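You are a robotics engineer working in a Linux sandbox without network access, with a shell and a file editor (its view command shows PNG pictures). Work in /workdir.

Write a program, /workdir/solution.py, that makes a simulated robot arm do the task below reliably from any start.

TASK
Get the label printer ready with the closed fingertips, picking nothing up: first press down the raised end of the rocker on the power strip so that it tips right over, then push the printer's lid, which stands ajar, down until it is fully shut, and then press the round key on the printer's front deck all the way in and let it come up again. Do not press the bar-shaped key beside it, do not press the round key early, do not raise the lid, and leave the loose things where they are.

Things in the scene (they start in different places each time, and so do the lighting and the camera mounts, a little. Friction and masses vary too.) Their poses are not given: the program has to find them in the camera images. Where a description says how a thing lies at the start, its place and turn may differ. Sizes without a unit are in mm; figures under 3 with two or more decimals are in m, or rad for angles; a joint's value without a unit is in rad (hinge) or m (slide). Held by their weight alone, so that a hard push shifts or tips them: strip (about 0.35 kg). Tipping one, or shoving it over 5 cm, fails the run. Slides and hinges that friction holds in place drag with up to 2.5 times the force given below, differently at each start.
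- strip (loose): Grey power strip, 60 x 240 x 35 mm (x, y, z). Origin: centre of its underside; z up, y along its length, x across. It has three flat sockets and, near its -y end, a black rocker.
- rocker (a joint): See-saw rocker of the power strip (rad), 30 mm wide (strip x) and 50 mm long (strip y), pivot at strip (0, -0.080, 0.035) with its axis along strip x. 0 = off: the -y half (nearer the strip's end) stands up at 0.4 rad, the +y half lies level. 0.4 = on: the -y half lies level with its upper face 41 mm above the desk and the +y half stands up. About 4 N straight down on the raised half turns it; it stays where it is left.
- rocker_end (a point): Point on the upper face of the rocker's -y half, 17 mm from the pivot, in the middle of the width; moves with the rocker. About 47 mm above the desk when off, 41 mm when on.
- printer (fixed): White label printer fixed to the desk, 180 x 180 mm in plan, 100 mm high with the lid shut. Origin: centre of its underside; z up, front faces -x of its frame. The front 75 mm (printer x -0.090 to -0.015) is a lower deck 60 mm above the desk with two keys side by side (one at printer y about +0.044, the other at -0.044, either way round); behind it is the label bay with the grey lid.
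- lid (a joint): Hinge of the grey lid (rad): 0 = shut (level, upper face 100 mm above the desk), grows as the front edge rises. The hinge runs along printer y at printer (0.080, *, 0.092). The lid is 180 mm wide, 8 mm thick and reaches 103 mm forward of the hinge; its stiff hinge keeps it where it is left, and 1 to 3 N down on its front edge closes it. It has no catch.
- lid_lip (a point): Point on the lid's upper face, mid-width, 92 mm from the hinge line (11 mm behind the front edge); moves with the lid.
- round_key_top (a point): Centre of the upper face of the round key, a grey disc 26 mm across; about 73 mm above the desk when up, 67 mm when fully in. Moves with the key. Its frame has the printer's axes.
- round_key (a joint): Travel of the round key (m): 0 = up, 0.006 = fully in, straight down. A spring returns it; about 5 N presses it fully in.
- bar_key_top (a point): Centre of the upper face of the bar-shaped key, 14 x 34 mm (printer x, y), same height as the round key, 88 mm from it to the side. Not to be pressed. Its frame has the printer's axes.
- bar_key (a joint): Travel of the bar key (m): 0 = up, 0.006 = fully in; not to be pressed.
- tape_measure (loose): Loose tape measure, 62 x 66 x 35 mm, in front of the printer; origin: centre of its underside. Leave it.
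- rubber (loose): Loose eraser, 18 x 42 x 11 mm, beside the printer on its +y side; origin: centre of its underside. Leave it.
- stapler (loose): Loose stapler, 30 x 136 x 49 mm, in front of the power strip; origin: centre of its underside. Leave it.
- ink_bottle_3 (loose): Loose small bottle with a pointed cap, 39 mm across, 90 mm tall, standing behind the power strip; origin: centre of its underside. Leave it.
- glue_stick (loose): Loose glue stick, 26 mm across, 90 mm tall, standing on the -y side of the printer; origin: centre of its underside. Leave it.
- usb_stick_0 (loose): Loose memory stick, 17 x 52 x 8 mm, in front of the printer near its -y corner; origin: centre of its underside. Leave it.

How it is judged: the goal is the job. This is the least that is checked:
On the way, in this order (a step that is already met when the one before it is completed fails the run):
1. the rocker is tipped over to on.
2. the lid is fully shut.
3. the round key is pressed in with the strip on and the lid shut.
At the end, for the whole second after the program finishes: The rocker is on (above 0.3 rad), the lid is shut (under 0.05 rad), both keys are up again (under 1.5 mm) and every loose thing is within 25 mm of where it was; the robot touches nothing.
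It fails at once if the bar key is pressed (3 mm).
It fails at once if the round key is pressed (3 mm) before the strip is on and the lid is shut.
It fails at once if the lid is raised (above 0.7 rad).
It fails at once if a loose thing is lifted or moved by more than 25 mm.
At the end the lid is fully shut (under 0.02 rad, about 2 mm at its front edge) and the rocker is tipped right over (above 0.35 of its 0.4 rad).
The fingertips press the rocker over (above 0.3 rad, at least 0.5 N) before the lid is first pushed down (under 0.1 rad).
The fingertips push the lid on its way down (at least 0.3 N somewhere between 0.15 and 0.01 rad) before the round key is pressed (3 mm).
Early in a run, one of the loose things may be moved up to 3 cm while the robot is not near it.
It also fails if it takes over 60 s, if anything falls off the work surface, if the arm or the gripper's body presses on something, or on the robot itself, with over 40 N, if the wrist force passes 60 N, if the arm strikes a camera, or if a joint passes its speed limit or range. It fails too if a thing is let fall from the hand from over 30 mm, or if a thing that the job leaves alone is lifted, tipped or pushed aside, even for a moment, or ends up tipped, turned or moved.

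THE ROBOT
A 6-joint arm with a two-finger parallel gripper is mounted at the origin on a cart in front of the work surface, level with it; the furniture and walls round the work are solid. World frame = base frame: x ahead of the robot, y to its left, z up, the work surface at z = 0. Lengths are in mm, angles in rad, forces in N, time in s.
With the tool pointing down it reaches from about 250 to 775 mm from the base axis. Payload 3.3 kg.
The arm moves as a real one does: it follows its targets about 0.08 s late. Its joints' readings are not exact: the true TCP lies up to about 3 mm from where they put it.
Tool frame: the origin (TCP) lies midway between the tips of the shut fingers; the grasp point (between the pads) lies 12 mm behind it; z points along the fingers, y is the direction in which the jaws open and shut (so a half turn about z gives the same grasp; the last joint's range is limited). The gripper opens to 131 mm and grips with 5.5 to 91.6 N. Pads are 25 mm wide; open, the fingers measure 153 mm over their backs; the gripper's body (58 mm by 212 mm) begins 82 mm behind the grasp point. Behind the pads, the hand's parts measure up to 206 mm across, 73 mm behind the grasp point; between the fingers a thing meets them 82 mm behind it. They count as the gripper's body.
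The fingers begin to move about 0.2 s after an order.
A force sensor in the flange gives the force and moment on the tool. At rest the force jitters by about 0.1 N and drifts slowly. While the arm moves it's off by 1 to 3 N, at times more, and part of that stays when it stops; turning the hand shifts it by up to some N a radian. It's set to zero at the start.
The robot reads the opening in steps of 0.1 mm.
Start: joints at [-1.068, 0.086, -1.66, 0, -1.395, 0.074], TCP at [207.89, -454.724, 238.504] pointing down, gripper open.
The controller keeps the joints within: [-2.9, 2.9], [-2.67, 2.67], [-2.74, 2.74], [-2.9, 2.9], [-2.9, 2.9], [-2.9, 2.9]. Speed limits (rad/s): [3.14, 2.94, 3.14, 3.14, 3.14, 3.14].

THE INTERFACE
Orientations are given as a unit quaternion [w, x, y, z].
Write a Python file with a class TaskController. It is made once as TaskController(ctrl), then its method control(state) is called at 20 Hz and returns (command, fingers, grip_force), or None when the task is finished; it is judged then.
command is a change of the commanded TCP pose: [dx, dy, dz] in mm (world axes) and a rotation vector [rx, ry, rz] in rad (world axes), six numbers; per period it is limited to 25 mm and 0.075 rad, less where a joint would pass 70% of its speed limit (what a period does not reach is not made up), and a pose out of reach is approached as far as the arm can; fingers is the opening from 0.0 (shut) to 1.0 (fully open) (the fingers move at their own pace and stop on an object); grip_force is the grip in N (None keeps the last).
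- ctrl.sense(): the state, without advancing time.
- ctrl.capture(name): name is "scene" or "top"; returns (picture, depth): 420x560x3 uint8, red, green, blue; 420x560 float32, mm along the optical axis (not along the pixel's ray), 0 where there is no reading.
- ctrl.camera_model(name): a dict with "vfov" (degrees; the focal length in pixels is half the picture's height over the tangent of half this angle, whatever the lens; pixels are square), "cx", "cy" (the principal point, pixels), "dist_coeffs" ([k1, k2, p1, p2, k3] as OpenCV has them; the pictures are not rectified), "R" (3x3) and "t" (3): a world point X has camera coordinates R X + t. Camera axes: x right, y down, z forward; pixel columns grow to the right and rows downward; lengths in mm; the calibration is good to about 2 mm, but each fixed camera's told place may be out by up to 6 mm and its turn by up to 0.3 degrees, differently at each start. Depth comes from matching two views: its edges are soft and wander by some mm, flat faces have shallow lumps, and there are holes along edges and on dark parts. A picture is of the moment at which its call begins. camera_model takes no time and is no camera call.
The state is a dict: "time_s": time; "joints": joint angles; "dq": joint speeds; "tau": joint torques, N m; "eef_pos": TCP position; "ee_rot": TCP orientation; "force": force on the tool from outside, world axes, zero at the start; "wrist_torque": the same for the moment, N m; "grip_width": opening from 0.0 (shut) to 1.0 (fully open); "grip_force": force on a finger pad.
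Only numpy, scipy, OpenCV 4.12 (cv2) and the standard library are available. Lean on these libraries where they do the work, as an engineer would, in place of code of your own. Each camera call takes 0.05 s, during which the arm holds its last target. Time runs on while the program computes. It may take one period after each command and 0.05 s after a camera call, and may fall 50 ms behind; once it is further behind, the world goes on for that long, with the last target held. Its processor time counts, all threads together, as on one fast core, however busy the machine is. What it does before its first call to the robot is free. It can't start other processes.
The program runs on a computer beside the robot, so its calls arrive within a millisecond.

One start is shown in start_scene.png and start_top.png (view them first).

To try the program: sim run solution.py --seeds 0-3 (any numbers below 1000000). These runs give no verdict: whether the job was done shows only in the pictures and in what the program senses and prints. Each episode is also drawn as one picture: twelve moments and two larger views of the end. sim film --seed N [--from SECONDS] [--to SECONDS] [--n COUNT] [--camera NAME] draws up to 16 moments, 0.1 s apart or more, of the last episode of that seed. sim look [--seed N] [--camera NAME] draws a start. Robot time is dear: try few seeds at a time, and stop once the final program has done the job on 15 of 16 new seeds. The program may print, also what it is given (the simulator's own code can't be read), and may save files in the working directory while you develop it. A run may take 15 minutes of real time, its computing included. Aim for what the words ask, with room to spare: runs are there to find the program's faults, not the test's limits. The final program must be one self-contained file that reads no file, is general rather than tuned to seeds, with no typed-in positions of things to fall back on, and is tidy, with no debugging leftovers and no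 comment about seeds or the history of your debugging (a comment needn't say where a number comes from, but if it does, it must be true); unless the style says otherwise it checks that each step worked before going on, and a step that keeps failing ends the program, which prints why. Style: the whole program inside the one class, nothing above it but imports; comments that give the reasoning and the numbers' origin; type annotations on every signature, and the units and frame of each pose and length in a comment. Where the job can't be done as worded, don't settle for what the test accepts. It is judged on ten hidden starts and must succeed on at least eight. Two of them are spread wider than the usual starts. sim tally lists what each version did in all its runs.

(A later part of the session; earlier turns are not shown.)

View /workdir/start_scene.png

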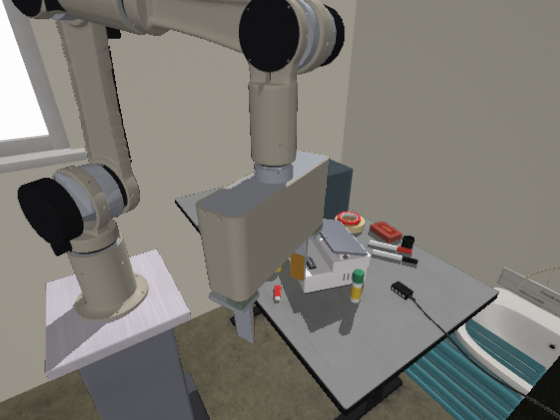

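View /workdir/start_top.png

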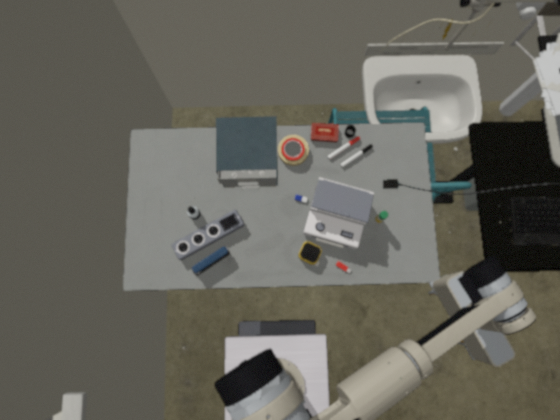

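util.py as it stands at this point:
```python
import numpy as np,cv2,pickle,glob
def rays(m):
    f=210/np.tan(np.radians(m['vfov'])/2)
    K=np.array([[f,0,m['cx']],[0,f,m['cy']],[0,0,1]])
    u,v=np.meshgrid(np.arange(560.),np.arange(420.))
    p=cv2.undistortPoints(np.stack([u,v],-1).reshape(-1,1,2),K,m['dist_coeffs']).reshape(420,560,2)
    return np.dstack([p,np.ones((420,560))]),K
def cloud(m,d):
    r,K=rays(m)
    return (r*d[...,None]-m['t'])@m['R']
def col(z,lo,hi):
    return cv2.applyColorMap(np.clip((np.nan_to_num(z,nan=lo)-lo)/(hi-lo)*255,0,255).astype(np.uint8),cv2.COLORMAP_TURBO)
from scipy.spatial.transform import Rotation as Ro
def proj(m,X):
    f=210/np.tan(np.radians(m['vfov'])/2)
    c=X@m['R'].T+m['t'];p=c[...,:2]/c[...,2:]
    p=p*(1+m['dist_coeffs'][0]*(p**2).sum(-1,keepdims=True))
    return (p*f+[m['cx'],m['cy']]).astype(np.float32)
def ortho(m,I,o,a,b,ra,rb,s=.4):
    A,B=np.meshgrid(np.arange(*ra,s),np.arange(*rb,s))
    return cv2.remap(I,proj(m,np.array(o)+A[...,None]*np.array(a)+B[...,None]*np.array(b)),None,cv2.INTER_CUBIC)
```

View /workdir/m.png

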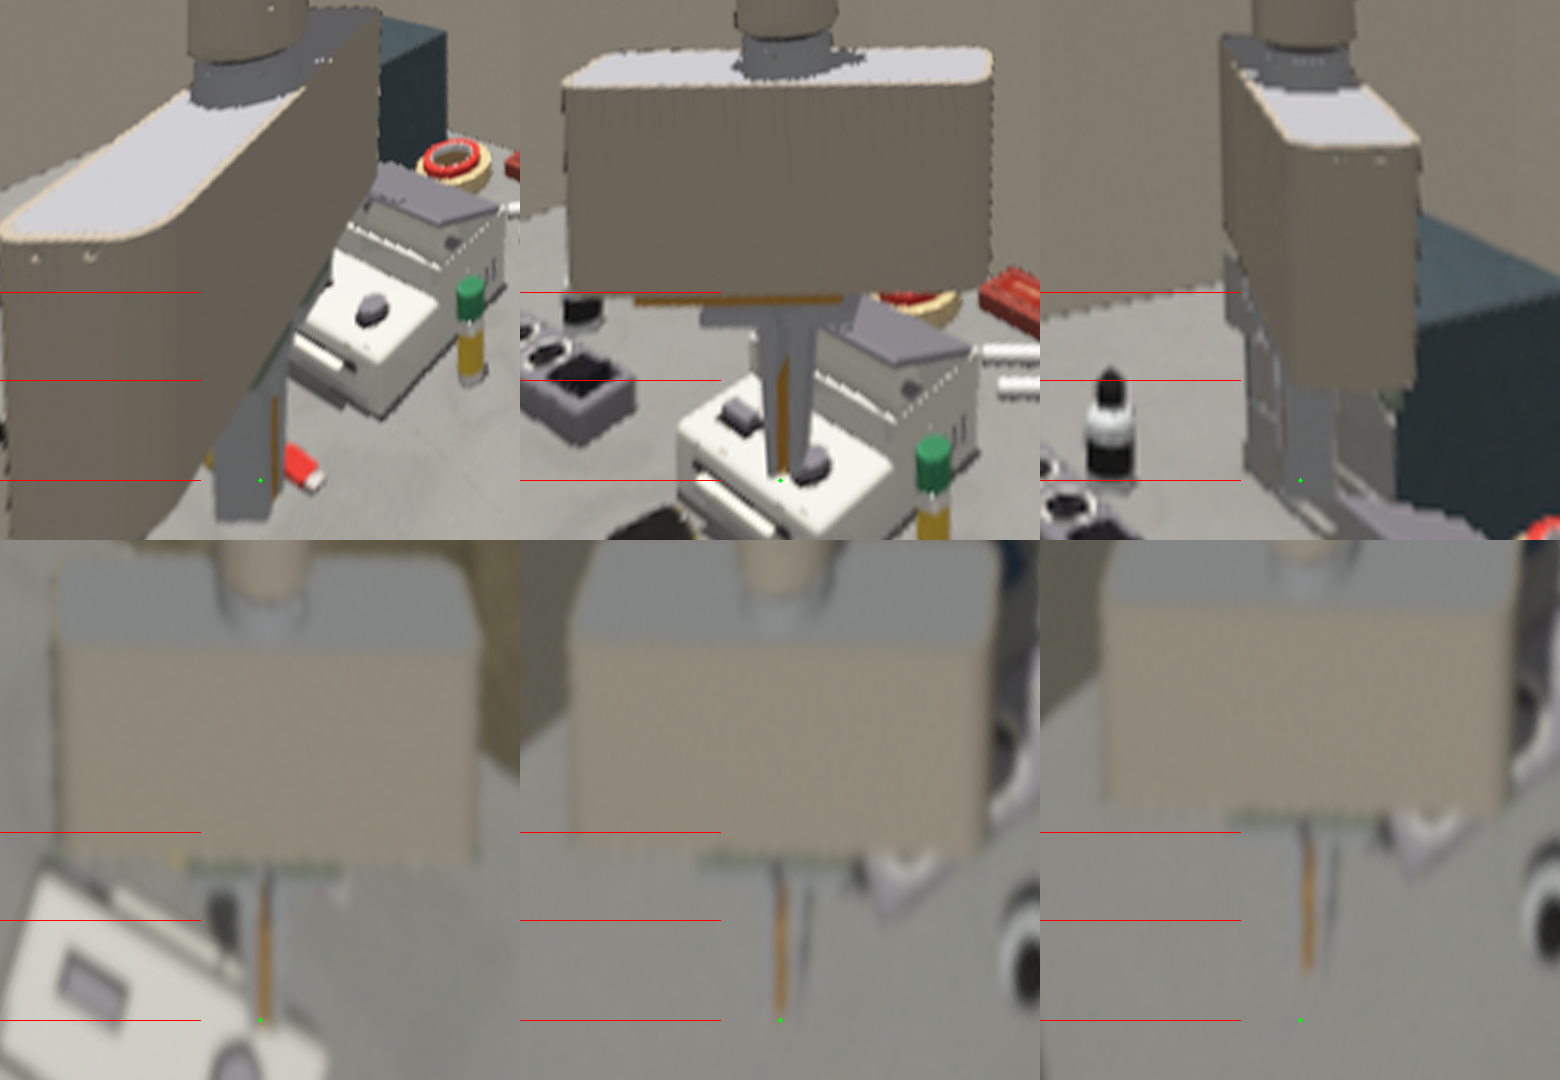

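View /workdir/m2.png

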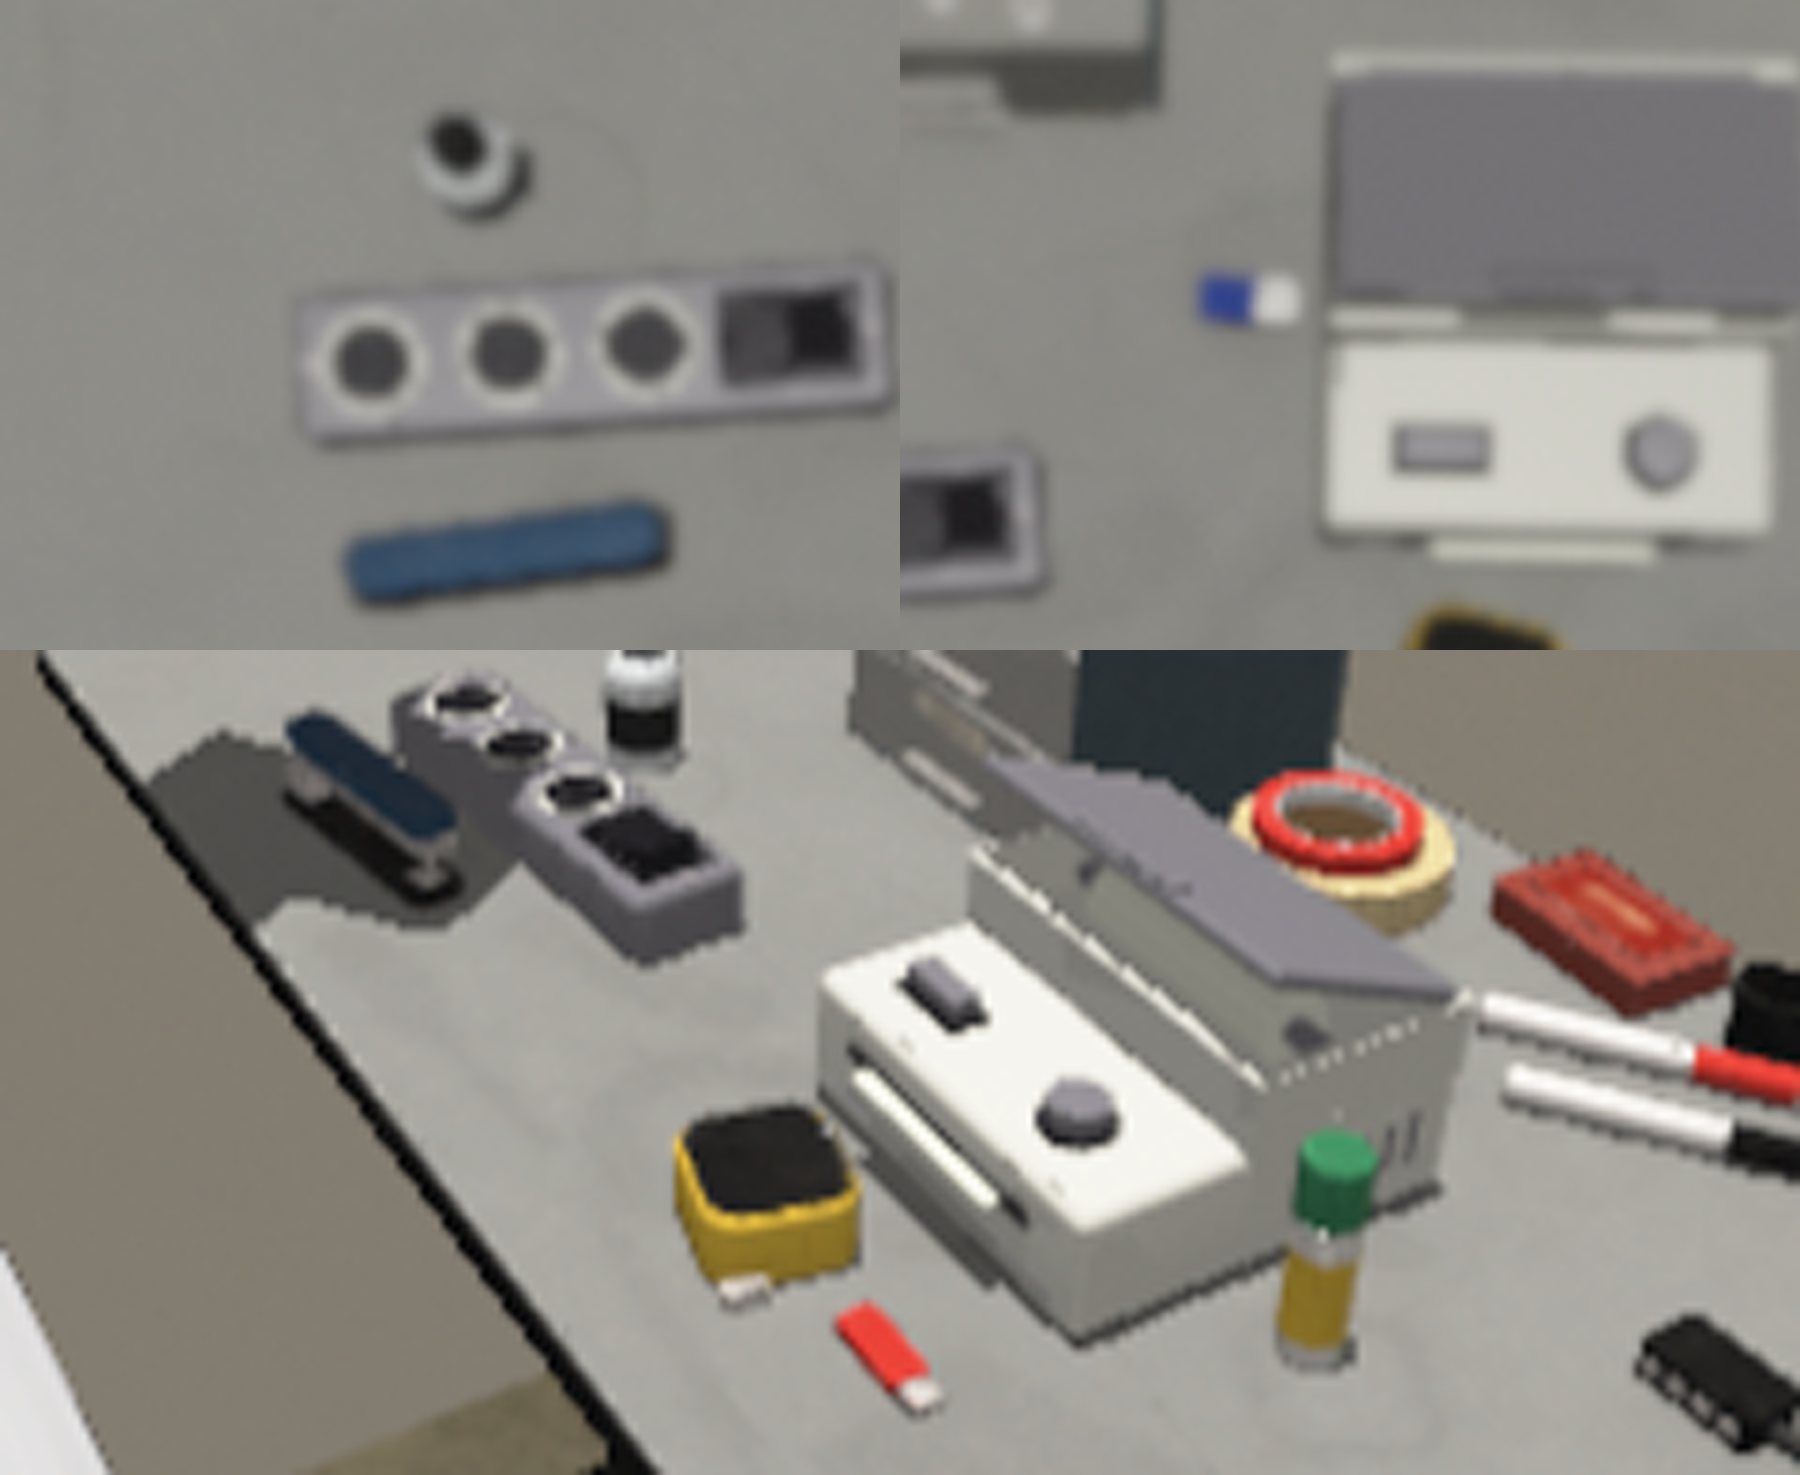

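```bash
cd /workdir; cat > kin.py <<'E'
from util import *
from scipy.optimize import least_squares
def fk(q,p,full=False):
    h,L2,L3,L4,o1,o2,a=p
    R=Ro.from_euler('z',q[0]).as_matrix();P=np.array([0,0,h])+R@[0,o1,0];pts=[P]
    R=R@Ro.from_euler('y',q[1]).as_matrix();P=P+R@[0,0,L2];pts.append(P)
    R=R@Ro.from_euler('y',-q[2]).as_matrix();P=P+R@[a,0,L3];pts.append(P)
    R=R@Ro.from_euler('z',q[3]).as_matrix();P=P+R@[0,o2,0]
    R=R@Ro.from_euler('y',-q[4]).as_matrix();P=P+R@[0,0,L4];pts.append(P)
    R=R@Ro.from_euler('z',q[5]+np.pi).as_matrix()
    return (P,R,pts) if full else (P,R)
d=pickle.load(open('data/hand.pkl','rb'))
S=[v['st'] for v in d['v']]
r=least_squares(lambda p:np.concatenate([fk(s['joints'],p)[0]-s['eef_pos'] for s in S]),[200,400,400,350,0,0,0])
PAR=r.x
def rot(yaw,tilt=0): return Ro.from_euler('z',yaw)*Ro.from_euler('y',-tilt)*Ro.from_euler('x',np.pi)
def ik(p,R,q0):
    def f(q):
        P,M=fk(q,PAR);return np.r_[P-p,300*(Ro.from_matrix(M)*R.inv()).as_rotvec()]
    r=least_squares(f,q0);return r.x,r.cost
if __name__=='__main__':
    print(r.x,np.abs(r.fun).max())
    for s in S: print((Ro.from_matrix(fk(s['joints'],PAR)[1]).inv()*Ro.from_quat(s['ee_rot'],scalar_first=True)).as_rotvec().round(3))
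    for f in sorted(glob.glob('data/c_*')):
        d=pickle.load(open(f,'rb'));m=d['m']['top']
        D=np.array([x[1] for x in d['top']]);D[D==0]=np.nan
        X=cloud(m,np.nanmean(D,0))
        k=(X[...,2]>160)&(X[...,0]>550)&(abs(X[...,1]-100)<200)&(X[...,0]<900)
        print('box',np.percentile(X[k],[1,50,99],axis=0).round().T.tolist())
        k=(abs(X[...,2])<25)&(abs(X[...,1])<600)&(X[...,0]>200)
        print('desk',np.percentile(X[k],[.5,50,99.5],axis=0).round().T.tolist())
E
python3 kin.py 2>&1 | grep -v -i -e warn -e nanmean
```

```text
[ 2.78990000e+02  3.91760000e+02  4.72200000e+02  3.48300000e+02
  1.34800000e+01 -5.04400000e+01  2.37862623e-11] 9.15179043659009e-12
[-0. -0.  0.]
[0. 0. 0.]
[-0.  0. -0.]
[ 0.  0. -0.]
[ 0. -0. -0.]
[ 0. -0. -0.]
box [[624.0, 719.0, 812.0], [-14.0, 72.0, 161.0], [161.0, 195.0, 200.0]]
desk [[305.0, 592.0, 1310.0], [-542.0, -2.0, 544.0], [-23.0, 6.0, 24.0]]
box [[628.0, 721.0, 814.0], [-17.0, 72.0, 161.0], [161.0, 190.0, 195.0]]
desk [[306.0, 573.0, 1309.0], [-542.0, -10.0, 542.0], [-23.0, 1.0, 24.0]]
box [[619.0, 719.0, 809.0], [-18.0, 69.0, 158.0], [162.0, 189.0, 194.0]]
desk [[297.0, 576.0, 1308.0], [-545.0, -20.0, 540.0], [-24.0, 1.0, 24.0]]
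box [[648.0, 719.0, 804.0], [-5.0, 80.0, 168.0], [161.0, 179.0, 185.0]]
desk [[295.0, 562.0, 1305.0], [-523.0, 14.0, 554.0], [-24.0, -11.0, 24.0]]
```

```bash
cd /workdir; python3 -c "
from kin import *
np.set_printoptions(suppress=True,linewidth=150)
for tilt in (.5,.7):
 for dpsi in (0,.8,1.3):
  for r in (330,400,480,600):
   for z in (130,230):
    q=ik([r,0,z],rot(0),[0,.08,-1.66,0,-1.4,0])[0]
    for u in np.linspace(0,1,6): q,c=ik([r,0,z],rot(dpsi*u,tilt*u),q)
    print(tilt,dpsi,r,z,q.round(2),round(c,2),fk(q,PAR,True)[2][2].round())
"
```

```text
0.5 0 330 130 [ 0.23 -0.89 -2.67 -0.14 -0.88  0.29] 0.0 [150.  48. 429.]
0.5 0 330 230 [ 0.23 -0.93 -2.46 -0.12 -1.12  0.25] 0.0 [152.  49. 530.]
0.5 0 400 130 [ 0.16 -0.56 -2.52 -0.12 -0.69  0.23] 0.0 [223.  49. 430.]
0.5 0 400 230 [ 0.16 -0.66 -2.35 -0.09 -0.95  0.19] 0.0 [225.  50. 531.]
0.5 0 480 130 [ 0.12 -0.28 -2.34 -0.1  -0.58  0.19] 0.0 [305.  50. 431.]
0.5 0 480 230 [ 0.12 -0.39 -2.2  -0.08 -0.84  0.15] 0.0 [306.  50. 532.]
0.5 0 600 130 [ 0.09  0.06 -2.04 -0.08 -0.55  0.14] 0.0 [427.  50. 432.]
0.5 0 600 230 [ 0.09 -0.05 -1.92 -0.06 -0.78  0.12] 0.0 [428.  50. 533.]
0.5 0.8 330 130 [-0.39 -0.51 -2.43  0.53 -1.08 -1.41] 0.0 [238. -83. 460.]
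0.5 0.8 330 230 [-0.38 -0.61 -2.27  0.48 -1.31 -1.27] 0.0 [232. -79. 559.]
0.5 0.8 400 130 [-0.3  -0.29 -2.29  0.54 -0.98 -1.37] 0.0 [307. -82. 459.]
0.5 0.8 400 230 [-0.3  -0.41 -2.15  0.48 -1.2  -1.23] 0.0 [301. -78. 558.]
0.5 0.8 480 130 [-0.24 -0.07 -2.11  0.55 -0.92 -1.34] 0.0 [385. -81. 459.]
0.5 0.8 480 230 [-0.24 -0.19 -1.99  0.48 -1.12 -1.2 ] 0.0 [379. -77. 558.]
0.5 0.8 600 130 [-0.18  0.21 -1.8   0.53 -0.9  -1.27] 0.0 [502. -79. 459.]
0.5 0.8 600 230 [-0.18  0.11 -1.7   0.47 -1.09 -1.15] 0.0 [497. -76. 558.]
0.5 1.3 330 130 [-0.42 -0.23 -2.24  0.52 -1.26 -1.92] 0.0 [ 313. -125.  458.]
0.5 1.3 330 230 [-0.42 -0.35 -2.11  0.5  -1.48 -1.79] 0.0 [ 307. -122.  559.]
0.5 1.3 400 130 [-0.35 -0.06 -2.09  0.54 -1.2  -1.87] 0.0 [ 381. -124.  459.]
0.5 1.3 400 230 [-0.35 -0.17 -1.97  0.51 -1.41 -1.75] 0.0 [ 375. -121.  559.]
0.5 1.3 480 130 [-0.29  0.13 -1.9   0.54 -1.18 -1.82] 0.0 [ 459. -123.  459.]
0.5 1.3 480 230 [-0.29  0.03 -1.78  0.51 -1.37 -1.7 ] 0.0 [ 453. -120.  560.]
0.5 1.3 600 130 [-0.23  0.4  -1.57  0.54 -1.21 -1.73] 0.0 [ 575. -121.  460.]
0.5 1.3 600 230 [-0.23  0.31 -1.46  0.51 -1.38 -1.63] 0.0 [ 570. -119.  560.]
0.7 0 330 130 [ 0.34 -1.26 -2.86 -0.28 -0.88  0.44] 0.0 [ 89.  46. 382.]
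0.7 0 330 230 [ 0.34 -1.21 -2.64 -0.25 -1.05  0.39] 0.0 [ 91.  47. 484.]
0.7 0 400 130 [ 0.2  -0.76 -2.72 -0.27 -0.51  0.39] 0.0 [161.  47. 384.]
0.7 0 400 230 [ 0.21 -0.87 -2.53 -0.19 -0.79  0.29] 0.0 [165.  48. 487.]
0.7 0 480 130 [ 0.14 -0.4  -2.54 -0.29 -0.31  0.38] 0.0 [241.  47. 384.]
0.7 0 480 230 [ 0.14 -0.55 -2.39 -0.16 -0.62  0.24] 0.0 [246.  49. 489.]
0.7 0 600 130 [ 0.09 -0.03 -2.25 -0.26 -0.23  0.33] 0.0 [363.  48. 386.]
0.7 0 600 230 [ 0.1  -0.17 -2.12 -0.13 -0.5   0.19] 0.0 [368.  50. 490.]
0.7 0.8 330 130 [-0.65 -0.47 -2.48  0.77 -1.17 -1.78] 0.0 [ 207. -141.  428.]
0.7 0.8 330 230 [-0.64 -0.62 -2.34  0.71 -1.38 -1.57] 0.0 [ 200. -133.  529.]
0.7 0.8 400 130 [-0.51 -0.27 -2.34  0.81 -1.03 -1.73] 0.0 [ 276. -139.  428.]
0.7 0.8 400 230 [-0.5  -0.42 -2.22  0.72 -1.22 -1.51] 0.0 [ 268. -131.  529.]
0.7 0.8 480 130 [-0.41 -0.07 -2.17  0.84 -0.94 -1.69] 0.0 [ 355. -138.  429.]
0.7 0.8 480 230 [-0.39 -0.21 -2.07  0.73 -1.11 -1.47] 0.0 [ 347. -130.  529.]
0.7 0.8 600 130 [-0.3   0.2  -1.88  0.83 -0.89 -1.6 ] 0.0 [ 471. -134.  429.]
0.7 0.8 600 230 [-0.3   0.08 -1.8   0.73 -1.04 -1.41] 0.0 [ 464. -128.  528.]
0.7 1.3 330 130 [-0.6  -0.11 -2.22  0.67 -1.35 -2.16] 0.0 [ 306. -193.  423.]
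0.7 1.3 330 230 [-0.6  -0.26 -2.11  0.66 -1.56 -2.  ] 0.0 [ 300. -188.  526.]
0.7 1.3 400 130 [-0.5   0.04 -2.08  0.71 -1.3  -2.1 ] 0.0 [ 373. -191.  424.]
0.7 1.3 400 230 [-0.5  -0.1  -1.98  0.68 -1.48 -1.94] 0.0 [ 367. -186.  527.]
0.7 1.3 480 130 [-0.42  0.21 -1.89  0.73 -1.27 -2.03] 0.0 [ 451. -189.  425.]
0.7 1.3 480 230 [-0.42  0.08 -1.8   0.7  -1.43 -1.88] 0.0 [ 445. -185.  527.]
0.7 1.3 600 130 [-0.34  0.45 -1.57  0.74 -1.27 -1.92] 0.0 [ 566. -186.  427.]
0.7 1.3 600 230 [-0.34  0.35 -1.48  0.71 -1.42 -1.79] 0.0 [ 561. -183.  528.]
```

```bash
cd /workdir; cat > solution.py <<'E'
from typing import Any, Callable, Generator, Optional

import cv2
import numpy as np
from scipy.spatial.transform import Rotation


class TaskController:
    """Switch the power strip on, shut the printer's lid and press its round key.

    The top camera finds the strip and the printer: depth tells roughly where they are and
    colour tells exactly. Its mounting error is cancelled by showing it the orange finger pads.
    Each press is a slow push that ends on force and is checked by the heights it felt.

    Lengths are in mm, angles in rad, forces in N and times in s. Points are in the world
    (base) frame unless a comment says otherwise. A "pose" is (x mm, y mm, yaw rad) of a
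    thing's origin on the desk, in the world frame.
    """

    # A routine that moves the arm: it yields one 6-number command per control period.
    Motion = Generator[np.ndarray, None, Any]

    PERIOD = 0.05
    ATTEMPTS = 3
    DEADLINE = 48.0  # no attempt begins later than this, so that the run ends inside 60 s
    GRIP = 30.0  # keeps the fingers together under side loads

    # Peak steps per period, well below the controller's 25 mm and 0.075 rad so none is clipped.
    STEP_MM = 18.0
    STEP_RAD = 0.055
    PRESS_SPEED = 6.0  # mm/s; the 0.13 s of lag and sampling then overshoot by under 1 mm
    LID_SPEED = 20.0  # mm/s, while the lid still swings freely

    # The hand, tool frame, mm. The body's figures are the task's; the tip's are from pictures.
    TIP_HALF = (12.5, 6.0)  # shut fingertips, half size along tool x and y
    BODY_HALF = (29.0, 106.0)
    BODY_ABOVE_TIP = 85.0  # 73 mm behind the grasp point, which is 12 mm behind the TCP
    CLEARANCE = 30.0  # kept between the hand and anything it is not meant to touch
    SHOW_TILT = 0.85  # lean at which the top camera sees the pads past the hand's body

    # The strip, strip frame, mm; from the task but for the sockets, measured in pictures.
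    STRIP_TOP = 35.0
    SOCKETS_Y = (-22.0, 33.0, 88.0)
    PIVOT_Y = -80.0
    ROCKER_RAISED = 50.0  # height of the raised end's edge: 35 + 25 sin 0.4 + 6 cos 0.4
    ROCKER_DOWN = 41.0

    # The printer, printer frame, mm; from the task but for KEY_X, measured in pictures.
    KEY_X = -56.0
    KEY_Y = 44.0
    KEY_UP = 73.0
    KEY_DOWN = 67.0
    HINGE_X = 80.0
    HINGE_Z = 92.0
    LID_THICKNESS = 8.0
    LID_LEVER = 82.0  # from the hinge: leaves 15 mm between the tip and the lid's front edge

    # Each press ends at a force that only the end stop can give.
    TOUCH_FORCE = 1.5
    ROCKER_FORCE = 16.0  # the rocker takes up to 2.5 x 4 N
    LID_FORCE = 16.0  # the lid takes up to 2.5 x 3 N at 103 mm, so 9.4 N at LID_LEVER
    KEY_FORCE = 12.0  # the key's spring takes about 5 N
    HEIGHT_TOLERANCE = 4.5  # the TCP's reading is out by up to 3 mm, and contacts give a little

    def __init__(self, ctrl: Any) -> None:
        self.ctrl = ctrl
        self.state: dict = {}
        model = ctrl.camera_model("top")
        focal = 210.0 / np.tan(np.radians(model["vfov"]) / 2)  # pixels
        self.K = np.array([[focal, 0, model["cx"]], [0, focal, model["cy"]], [0, 0, 1]])
        # World to camera: R X + t, mm.
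        self.R = np.array(model["R"], float)
        self.t = np.array(model["t"], float)
        self.undistort = cv2.initUndistortRectifyMap(
            self.K, np.array(model["dist_coeffs"], float), None, self.K, (560, 420), cv2.CV_32FC1)
        cols, rows = np.meshgrid(np.arange(560.0), np.arange(420.0))
        # Each pixel's ray in the camera frame, scaled to unit depth.
        self.rays = np.dstack([cols, rows, np.ones_like(cols)]) @ np.linalg.inv(self.K).T
        self.obstacles = np.zeros((0, 3))  # points on the tall things on the desk
        self.travel_z = 0.0  # TCP height at which the hand clears them all
        self.job = self._run()

    def control(self, state: dict) -> Optional[tuple[np.ndarray, float, float]]:
        self.state = state
        command = next(self.job, None)
        return None if command is None else (command, 0.0, self.GRIP)

    # ------------------------------------------------------------------ the job

    def _run(self) -> Motion:
        """The whole job; a step that keeps failing ends it, with the reason printed."""
        try:
            picture, strip, printer = yield from self._retry("finding things", self._survey)
            yield from self._retry("the rocker", lambda: self._switch_on(strip))
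            # The printer is fixed, so the first picture serves, with the camera now corrected.
            printer, key = self._locate_round_key(picture, printer)
            yield from self._retry("the lid", lambda: self._shut_lid(printer))
            yield from self._retry("the round key", lambda: self._press_key(printer, key))
            print("Done: the strip is on, the lid is shut and the round key was pressed.")
        except RuntimeError as reason:
            print(f"Stopping: {reason}")
        yield from self._rise(self.travel_z)

    def _retry(self, name: str, step: Callable[[], Motion]) -> Motion:
        """Run a step until it raises no RuntimeError, and return what it returns."""
        for attempt in range(1, self.ATTEMPTS + 1):
            if self.state["time_s"] > self.DEADLINE:
                raise RuntimeError(f"no time is left for {name}")
            try:
                return (yield from step())
            except RuntimeError as reason:
                print(f"Attempt {attempt} at {name} failed: {reason}")
        raise RuntimeError(f"{name} failed {self.ATTEMPTS} times")

    def _survey(self) -> Motion:
        """Look while the arm is clear of the desk; return (picture, strip pose, printer pose)."""
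        yield from self._hold(1)
        picture, depth = self._look()
        points = self._point_cloud(depth)
        self._note_obstacles(points)
        heights = np.maximum(points[..., 2], 0).astype(np.float32)
        strip = self._locate_strip(picture, self._rough_strip(heights), 25.0)
        printer, _ = self._locate_round_key(picture, self._rough_printer(heights))
        return picture, strip, printer

    def _switch_on(self, strip: np.ndarray) -> Motion:
        """Tip the rocker over. The strip's pose is updated in place, as it may be moved."""
        yield from self._show_pads(strip)
        picture, _ = self._look()
        self._correct_camera(picture)
        strip[:] = self._locate_strip(picture, strip, 55.0)  # 30 mm of shift + camera error

        # The tip's thin way lies along the strip, unless the hand has no room like that.
        end = self._to_world(strip, (0, self.PIVOT_Y - 17, self.ROCKER_DOWN))
        yaw = self._hand_yaw(end, strip[2])
        turn = yaw - strip[2]
        tip_reach = self.TIP_HALF[0] * abs(np.sin(turn)) + self.TIP_HALF[1] * abs(np.cos(turn))
        # The tip must catch the raised edge (21 mm from the pivot) and keep off the other half,
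        # which rises: its inner side goes midway between the two.
        y = self.PIVOT_Y - 10.5 - tip_reach
        lowest = self.ROCKER_DOWN - self.HEIGHT_TOLERANCE - 3
        # The edge swings 4 mm outwards as it sinks; following it avoids dragging the strip.
        path = self._to_world(strip, [(0, y, self.ROCKER_RAISED + 8), (0, y, self.ROCKER_RAISED),
                                      (0, y - 4, self.ROCKER_DOWN), (0, y - 4, lowest)])
        yield from self._approach(path[0], yaw)
        touch_z, stop_z = yield from self._press(self._pace(path, self.PRESS_SPEED),
                                                 self.ROCKER_FORCE)
        self._check_stop(stop_z, self.ROCKER_DOWN)
        # Pressing again would feel no travel, so only the height can vouch for a later attempt.
        if touch_z - stop_z < 5.0:
            raise RuntimeError(f"it gave only {touch_z - stop_z:.1f} mm")

    def _shut_lid(self, printer: np.ndarray) -> Motion:
        """Push the lid down along its own arc, and check that it ends up level."""
        # The arc begins above 0.7 rad, which the lid never passes, and ends below its stop.
        free = self._lid_points(printer, self.LID_LEVER, np.linspace(0.78, 0.09, 12))
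        last = self._lid_points(printer, self.LID_LEVER, np.linspace(0.09, -0.09, 4))
        # The tip's wide way lies along the lid's edge.
        yaw = self._hand_yaw(last[-1], printer[2] + np.pi / 2)
        yield from self._approach(free[0], yaw)
        path = np.vstack([self._pace(free, self.LID_SPEED), self._pace(last, self.PRESS_SPEED)])
        _, stop_z = yield from self._press(path, self.LID_FORCE)
        self._check_stop(stop_z, self.HINGE_Z + self.LID_THICKNESS)

    def _press_key(self, printer: np.ndarray, key: np.ndarray) -> Motion:
        """Press the round key, whose top is at `key`, to its stop and let it come up."""
        above = key + (0, 0, 8)
        below = np.r_[key[:2], self.KEY_DOWN - self.HEIGHT_TOLERANCE - 3]
        # The tip's thin way faces the lid, which overhangs the deck behind the key.
        yaw = self._hand_yaw(below, printer[2] + np.pi / 2)
        yield from self._approach(above, yaw)
        path = self._pace(np.array([above, below]), self.PRESS_SPEED)
        touch_z, stop_z = yield from self._press(path, self.KEY_FORCE)
        self._check_stop(stop_z, self.KEY_DOWN)
        if touch_z - stop_z < 3.0:
            raise RuntimeError(f"it gave only {touch_z - stop_z:.1f} mm")

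    def _check_stop(self, stop_z: float, expected_z: float) -> None:
        """Raise unless a press ended at the height of the part's end stop."""
        if abs(stop_z - expected_z) > self.HEIGHT_TOLERANCE:
            raise RuntimeError(f"it stopped at a height of {stop_z:.1f} mm, not {expected_z:.0f}")

    # ------------------------------------------------------------------ geometry

    @staticmethod
    def _to_world(pose: np.ndarray, local: Any) -> np.ndarray:
        """World coordinates of one or more points given in the frame of a thing at `pose`."""
        return Rotation.from_euler("z", pose[2]).apply(local) + (pose[0], pose[1], 0)

    def _lid_points(self, printer: np.ndarray, lever: float, angles: np.ndarray) -> np.ndarray:
        """World positions, at each lid angle, of the lid's upper face `lever` from the hinge."""
        x = self.HINGE_X - lever * np.cos(angles) + self.LID_THICKNESS * np.sin(angles)
        z = self.HINGE_Z + lever * np.sin(angles) + self.LID_THICKNESS * np.cos(angles)
        return self._to_world(printer, np.column_stack([x, np.zeros_like(x), z]))

    @staticmethod
    def _pointing_down(yaw: float) -> Rotation:
        """Tool orientation with the fingers straight down and tool x at `yaw` from world x."""
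        return Rotation.from_euler("xz", [np.pi, yaw])

    def _hand_yaw(self, tip: np.ndarray, wanted: float) -> float:
        """The yaw nearest `wanted` (or its half turn) with room for the hand's body at `tip`."""
        tall = self.obstacles[self.obstacles[:, 2] > tip[2] + self.BODY_ABOVE_TIP - 15] - tip

        def room(yaw: float) -> float:
            local = Rotation.from_euler("z", -yaw).apply(tall)[:, :2]
            outside = np.maximum(np.abs(local) - self.BODY_HALF, 0)
            return float(np.linalg.norm(outside, axis=1).min(initial=self.CLEARANCE))

        # max() keeps the first of equals, so the smallest turn that has full clearance wins.
        yaw = max(wanted + np.radians(sorted(range(-80, 100, 10), key=abs)), key=room)
        if room(yaw) < self.CLEARANCE / 3:
            raise RuntimeError("there is no room for the hand")
        # The last joint stands at about (bearing - yaw). Of the two half turns, take the one
        # that keeps it between -0.8 and 2.35 rad: in range, and near where _show_pads leaves it.
        middle = np.arctan2(tip[1], tip[0]) - np.pi / 4
        return float(middle + (yaw - middle + np.pi / 2) % np.pi - np.pi / 2)

    # ------------------------------------------------------------------ motion

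    def _tool_rotation(self) -> Rotation:
        return Rotation.from_quat(self.state["ee_rot"], scalar_first=True)

    @staticmethod
    def _hold(periods: int) -> Motion:
        for _ in range(periods):
            yield np.zeros(6)

    def _move(self, position: np.ndarray, rotation: Rotation) -> Motion:
        """Move the TCP from rest along a straight line, easing in and out."""
        change = np.r_[position - self.state["eef_pos"],
                       (rotation * self._tool_rotation().inv()).as_rotvec()]
        at_peak = max(np.linalg.norm(change[:3]) / self.STEP_MM,
                      np.linalg.norm(change[3:]) / self.STEP_RAD)
        # A cosine ramp peaks at pi/2 of its mean speed; 4 more periods soften short moves.
        periods = int(at_peak * np.pi / 2) + 4
        for share in np.diff(-np.cos(np.linspace(0, np.pi, periods + 1)) / 2):
            yield change * share
        yield from self._hold(4)  # the arm follows 0.08 s late

    def _move_exactly(self, position: np.ndarray, rotation: Rotation) -> Motion:
        """Move, then make up what the arm fell short by."""
        for _ in range(3):
            yield from self._move(position, rotation)
            miss = np.linalg.norm(position - self.state["eef_pos"])
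            if miss < 1.0:
                return
        if miss > 3.0:
            raise RuntimeError(f"the arm stays {miss:.0f} mm from {np.round(position)}")

    def _rise(self, z: float) -> Motion:
        """Go straight up to height z, unless already about there or higher."""
        if self.state["eef_pos"][2] < z - 5:
            yield from self._move(np.r_[self.state["eef_pos"][:2], z], self._tool_rotation())

    def _approach(self, position: np.ndarray, yaw: float) -> Motion:
        """Come straight down onto `position` from travel height, fingers down."""
        rotation = self._pointing_down(yaw)
        yield from self._rise(self.travel_z)
        yield from self._move(np.r_[position[:2], self.travel_z], rotation)
        yield from self._move_exactly(position, rotation)

    def _show_pads(self, strip: np.ndarray) -> Motion:
        """Lean the hand so that the top camera sees the pads right beside the strip."""
        ends = self._to_world(strip, [(0, -120, 0), (0, 120, 0)])
        # Fingers towards +y and 80 mm short of the strip: the arm then hides none of it.
        beside = ends[np.argmin(ends[:, 1])] - (0, 80, 0)
        camera = -self.R.T @ self.t
        tip = beside + (camera - beside) * self.travel_z / camera[2]
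        lean = Rotation.from_euler("x", self.SHOW_TILT) * self._pointing_down(-np.pi / 2)
        yield from self._rise(self.travel_z)
        yield from self._move(tip, lean)
        yield from self._hold(2)

    def _pace(self, corners: np.ndarray, speed: float) -> np.ndarray:
        """One world point per period along a polyline, at `speed` mm/s."""
        along = np.r_[0, np.cumsum(np.linalg.norm(np.diff(corners, axis=0), axis=1))]
        stations = np.arange(0, along[-1], speed * self.PERIOD)
        return np.column_stack([np.interp(stations, along, axis) for axis in corners.T])

    def _press(self, path: np.ndarray, limit: float) -> Motion:
        """Follow `path` until it pushes back with `limit`, then back off.

        Returns the TCP's heights at first touch and at the stop.
        """
        # The sensor keeps an offset from each move, so it is zeroed here, in free air.
        rest = []
        for _ in range(4):
            yield np.zeros(6)
            rest.append(self.state["force"])
        zero = np.mean(rest, axis=0)
        touch_z = path[0, 2]
        for step in np.diff(path, axis=0):
            yield np.r_[step, 0, 0, 0]
            force = self.state["force"] - zero
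            if force[2] < self.TOUCH_FORCE:
                touch_z = self.state["eef_pos"][2]
            if np.linalg.norm(force) > limit:
                break
        yield from self._hold(5)
        stop_z = self.state["eef_pos"][2]
        held = (self.state["force"] - zero)[2]
        yield from self._rise(stop_z + 14)
        if held < 0.7 * limit:
            raise RuntimeError(f"no firm stop: {held:.1f} N at a height of {stop_z:.1f} mm")
        return touch_z, stop_z

    # ------------------------------------------------------------------ vision

    def _look(self) -> tuple[np.ndarray, np.ndarray]:
        """Undistorted mean of 5 top views: (RGB picture, depth in mm with holes filled)."""
        pictures, depths = zip(*(self.ctrl.capture("top") for _ in range(5)))
        picture = np.mean(pictures, axis=0, dtype=np.float32)
        total = np.sum(depths, axis=0)
        count = np.count_nonzero(depths, axis=0).astype(np.float32)
        nearby = cv2.blur(total, (5, 5)) / np.maximum(cv2.blur(count, (5, 5)), 1e-3)
        depth = np.where(count > 0, total / np.maximum(count, 1), nearby)
        return (cv2.remap(picture, *self.undistort, cv2.INTER_CUBIC),
                cv2.remap(depth, *self.undistort, cv2.INTER_NEAREST))

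    def _point_cloud(self, depth: np.ndarray) -> np.ndarray:
        """World point of each pixel; pixels with no reading are put on the desk's plane."""
        camera = -self.R.T @ self.t
        rays = self.rays @ self.R
        desk_depth = -camera[2] / rays[..., 2]
        foot = camera + rays * desk_depth[..., None]
        # Depth is out by up to 1 %. The desk is known to be at z = 0, so fit that error on it.
        ratio = depth / desk_depth
        desk = (np.abs(ratio - 1) < 0.025) & self._in_reach(foot)
        if desk.sum() < 2000:
            raise RuntimeError("the desk is not in view")
        scale = np.full_like(ratio, np.median(ratio[desk]))
        for _ in range(2):
            flat = desk & (np.abs(ratio - scale) < 0.005)
            scale = self.rays @ np.linalg.lstsq(self.rays[flat], ratio[flat], rcond=None)[0]
        return camera + rays * np.where(depth > 0, depth / scale, desk_depth)[..., None]

    @staticmethod
    def _in_reach(points: np.ndarray) -> np.ndarray:
        """Which points lie ahead, within the arm's 250 to 775 mm plus a hand's half width."""
        return (points[..., 0] > 250) & (np.hypot(points[..., 0], points[..., 1]) < 880)

    def _note_obstacles(self, points: np.ndarray) -> None:
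        """Keep the points that the hand's body could meet, and set the travel height."""
        z = cv2.medianBlur(points[..., 2].astype(np.float32), 3)
        # The parked hand is in the picture too; all of it is within 200 mm of the TCP in plan.
        own = np.linalg.norm(points[..., :2] - self.state["eef_pos"][:2], axis=-1) < 200
        tall = self._in_reach(points) & ~own & (z > self.BODY_ABOVE_TIP)
        self.obstacles = np.column_stack([points[tall][:, :2], z[tall]])
        # 160 mm is the top of the lid's arc.
        self.travel_z = float(self.obstacles[:, 2].max(initial=160.0)) + self.CLEARANCE

    def _rectify(self, image: np.ndarray, origin: np.ndarray, axes: np.ndarray,
                 half: np.ndarray, step: float) -> np.ndarray:
        """Resample an image on the world plane through `origin` spanned by `axes` (3 x 2).

        Columns follow the first axis and rows the second, `half` samples to each side of the
        origin and `step` mm apart.
        """
        corner = origin - axes @ half * step
        homography = self.K @ np.column_stack([self.R @ axes * step, self.R @ corner + self.t])
        return cv2.warpPerspective(image, homography, tuple(int(n) for n in 2 * half + 1),
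                                   flags=cv2.INTER_LINEAR | cv2.WARP_INVERSE_MAP)

    @staticmethod
    def _grid(half_x: float, half_y: float, step: float) -> tuple[np.ndarray, np.ndarray]:
        """Coordinates (x, y), mm, of the samples of a template centred on its origin."""
        nx, ny = int(half_x / step), int(half_y / step)
        return np.meshgrid(np.arange(-nx, nx + 1) * step, np.arange(-ny, ny + 1) * step)

    def _match(self, image: np.ndarray, template: np.ndarray, step: float, origin: np.ndarray,
               axes: np.ndarray, reach: float, absolute: bool = False) -> tuple[float, np.ndarray]:
        """Slide a template on a world plane, up to `reach` mm each way from `origin`.

        Returns the best score and the world point under the template's centre there. The score
        is the correlation, which ignores lighting, or if `absolute` minus the RMS difference.
        """
        slack = int(reach / step)
        view = self._rectify(image, origin, axes, np.array(template.shape[::-1]) // 2 + slack, step)
        # The pictures are blurred by about 3 mm at the desk.
        template = cv2.GaussianBlur(template.astype(np.float32), (0, 0), 3.0 / step)
        if absolute:
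            scores = -np.sqrt(cv2.matchTemplate(view, template, cv2.TM_SQDIFF) / template.size)
        else:
            scores = cv2.matchTemplate(view, template, cv2.TM_CCOEFF_NORMED)
        _, score, _, place = cv2.minMaxLoc(scores)
        return score, origin + axes @ (np.array(place) - slack) * step

    def _search(self, image: np.ndarray, template: np.ndarray, step: float, origin: np.ndarray,
                yaws: np.ndarray, reach: float, absolute: bool = False) -> tuple[float, np.ndarray]:
        """Like _match on a level plane, over several yaws; returns (score, pose)."""
        found = []
        for yaw in yaws:
            axes = Rotation.from_euler("z", yaw).as_matrix()[:, :2]
            score, centre = self._match(image, template, step, origin, axes, reach, absolute)
            found.append((score, np.r_[centre[:2], yaw]))
        return max(found, key=lambda candidate: candidate[0])

    def _rough_pose(self, heights: np.ndarray, template: np.ndarray, z: float,
                    turn: float) -> np.ndarray:
        """Pose at which a 5 mm height template fits best anywhere in reach, over `turn` rad."""
        middle = np.array([400.0, 0.0, z])  # 600 mm round this covers all the arm can reach
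        yaws = np.arange(0, turn, np.radians(6))
        return self._search(heights, template, 5.0, middle, yaws, 600.0, absolute=True)[1]

    def _rough_strip(self, heights: np.ndarray) -> np.ndarray:
        """The strip's pose to about 10 mm, but either way round."""
        x, y = self._grid(45, 135, 5.0)
        block = self.STRIP_TOP * ((np.abs(x) <= 30) & (np.abs(y) <= 120))
        return self._rough_pose(heights, block, self.STRIP_TOP, np.pi)

    def _rough_printer(self, heights: np.ndarray) -> np.ndarray:
        """The printer's pose to about 10 mm."""
        x, y = self._grid(105, 105, 5.0)
        # The deck is 60 mm high; the lid is taken to be half open, at a slope of 0.4.
        top = np.where(x < -15, 60, 100 + 0.4 * (self.HINGE_X - x))
        return self._rough_pose(heights, top * (np.maximum(np.abs(x), np.abs(y)) <= 90), 80.0,
                                2 * np.pi)

    def _locate_strip(self, picture: np.ndarray, guess: np.ndarray, reach: float) -> np.ndarray:
        """The strip's pose, from its sockets and rocker, within `reach` mm of `guess`."""
        grey = cv2.cvtColor(picture, cv2.COLOR_RGB2GRAY)
        pose = guess
        for step, turns in ((2.0, np.r_[-21:22:3, 159:202:3]), (1.0, np.arange(-3, 3.1, 0.5))):
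            # Grey levels and sizes as seen: dark sockets in white rings, and the rocker's well.
            x, y = self._grid(27, 117, step)
            to_socket = np.min([np.hypot(x, y - centre) for centre in self.SOCKETS_Y], axis=0)
            well = (np.abs(x) <= 19) & (np.abs(y - self.PIVOT_Y) <= 29)
            template = np.select([well, to_socket <= 16, to_socket <= 23], [50, 60, 195], 150)
            score, pose = self._search(grey, template, step, np.r_[pose[:2], self.STRIP_TOP + 1],
                                       pose[2] + np.radians(turns), reach)
            reach = 6.0
        if score < 0.7:
            raise RuntimeError(f"the strip is not recognised (correlation {score:.2f})")
        return pose

    def _locate_round_key(self, picture: np.ndarray,
                          guess: np.ndarray) -> tuple[np.ndarray, np.ndarray]:
        """The printer's exact pose and the world point of the round key's top, from the deck."""
        grey = cv2.cvtColor(picture, cv2.COLOR_RGB2GRAY)
        # The keys show as dark patches from the deck (60 mm) to their tops (73 mm).
        z = 66.0
        # Templates are centred midway between the keys; which key is on which side is unknown.
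        x, y = self._grid(24, 74, 1.0)
        start = self._to_world(guess, (self.KEY_X, 0, z))
        layouts = []
        for side in (1, -1):
            disc = np.hypot(x, y - side * self.KEY_Y) <= 14
            bar = (np.abs(x) <= 8) & (np.abs(y + side * self.KEY_Y) <= 18)
            score, deck = self._search(grey, ~(disc | bar), 1.0, start,
                                       guess[2] + np.radians(np.arange(-9, 9.1, 0.75)), 22.0)
            layouts.append((score, side, deck))
        (other, _, _), (score, side, deck) = sorted(layouts, key=lambda layout: layout[0])
        if score < 0.6 or score - other < 0.03:
            raise RuntimeError(f"the keys cannot be told apart ({score:.2f} against {other:.2f})")
        printer = np.r_[self._to_world(deck, (-self.KEY_X, 0, 0))[:2], deck[2]]
        return printer, self._to_world(deck, (0, side * self.KEY_Y, self.KEY_UP))

    def _correct_camera(self, picture: np.ndarray) -> None:
        """Turn the camera's model so that it sees the finger pads where the arm has them.

        As told, the camera may be out by 6 mm and 0.3 degrees: 13 mm at the desk, which is half
        the length of the rocker's raised end.
        """
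        tool = self._tool_rotation().as_matrix()
        # The shut pads show as an orange stripe, 6 mm wide, that runs down the fingers' upper
        # side to the tip. The template is centred on it 16 mm behind the tip.
        upper_side = np.sign(tool[2, 0]) * self.TIP_HALF[0]
        expected = self.state["eef_pos"] + tool @ (upper_side, 0, -16)
        across, along = self._grid(12, 30, 0.5)
        stripe = (np.abs(across) <= 3) & (along <= 16)
        orange = (picture[..., 0] - picture[..., 2]) / (picture.sum(axis=2) + 1)
        score, seen = self._match(orange, stripe, 0.5, expected, tool[:, 1:], 20.0)
        if score < 0.7:
            raise RuntimeError(f"the finger pads are not recognised (correlation {score:.2f})")
        turn = Rotation.align_vectors([self.R @ seen + self.t], [self.R @ expected + self.t])[0]
        self.R = turn.as_matrix() @ self.R
        self.t = turn.apply(self.t)
E
cat > off.py <<'E'
import sys,time,itertools
from util import *
import solution
np.set_printoptions(suppress=True,precision=2,linewidth=170)
class Fake:
    def __init__(s,m,fr): s.m=m;s.it=itertools.cycle(fr)
    def camera_model(s,n): return s.m[n]
    def capture(s,n): return next(s.it)
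class T(solution.TaskController):
    def _search(s,*a,**k):
        r=super()._search(*a,**k);s.sc.append(round(r[0],2));return r
rows=[]
for f in sorted(glob.glob('data/c_*')):
    d=pickle.load(open(f,'rb'));c=T(Fake(d['m'],d['top']));c.state=d['st'];c.sc=[]
    g=c._survey();t=time.process_time()
    try:
        while 1: next(g)
    except StopIteration as e: pic,st,pr=e.value
    except RuntimeError as e: print(f,e,c.sc);continue
    print(f,st,pr,round(c.travel_z),c.sc,round(time.process_time()-t,2))
    _,key=c._locate_round_key(pic,pr)
    ax=lambda p:Ro.from_euler('z',p[2]).as_matrix()[:,:2]
    a=c._rectify(pic,np.r_[st[:2],36],ax(st),np.array([90,270]),.5)
    for y in c.SOCKETS_Y: cv2.circle(a,(90,int(270+2*y)),2,(255,0,0),-1)
    cv2.rectangle(a,(30,30),(150,510),(0,255,0));cv2.rectangle(a,(60,60),(120,160),(0,255,0))
    b=c._rectify(pic,np.r_[pr[:2],61],ax(pr),np.array([220,270]),.5)
    cv2.rectangle(b,(40,90),(190,450),(0,255,0));k=ax(pr).T@(key-np.r_[pr[:2],0])
    cv2.circle(b,(int(220+2*k[0]),int(270+2*k[1])),26,(255,0,0))
    rows.append(np.hstack([a,b])[...,::-1])
while len(rows)%4: rows.append(rows[0]*0)
im=np.vstack([np.hstack(rows[i:i+4]) for i in range(0,len(rows),4)])
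cv2.imwrite('m.png',np.clip(im,0,255).astype(np.uint8))
E
python3 off.py
```

View /workdir/m.png

```text
data/c_2241.pkl [535.99 228.72   6.27] [ 501.2  -291.16    5.39] 661 [-7.53, 0.95, 0.96, -18.54, 0.83, 0.97] 0.31
data/c_3076.pkl [510.86 218.58   6.01] [ 552.19 -250.8     0.08] 677 [-8.02, 0.96, 0.96, -17.38, 0.83, 0.97] 0.29
data/c_7119.pkl [461.37 144.17   0.07] [ 545.07 -179.67   -0.01] 659 [-7.08, 0.95, 0.96, -16.82, 0.79, 0.94] 0.29
data/c_9248.pkl [573.41 314.19   0.25] [ 492.71 -180.52    6.01] 616 [-7.31, 0.97, 0.97, -15.94, 0.97, 0.82] 0.29
```

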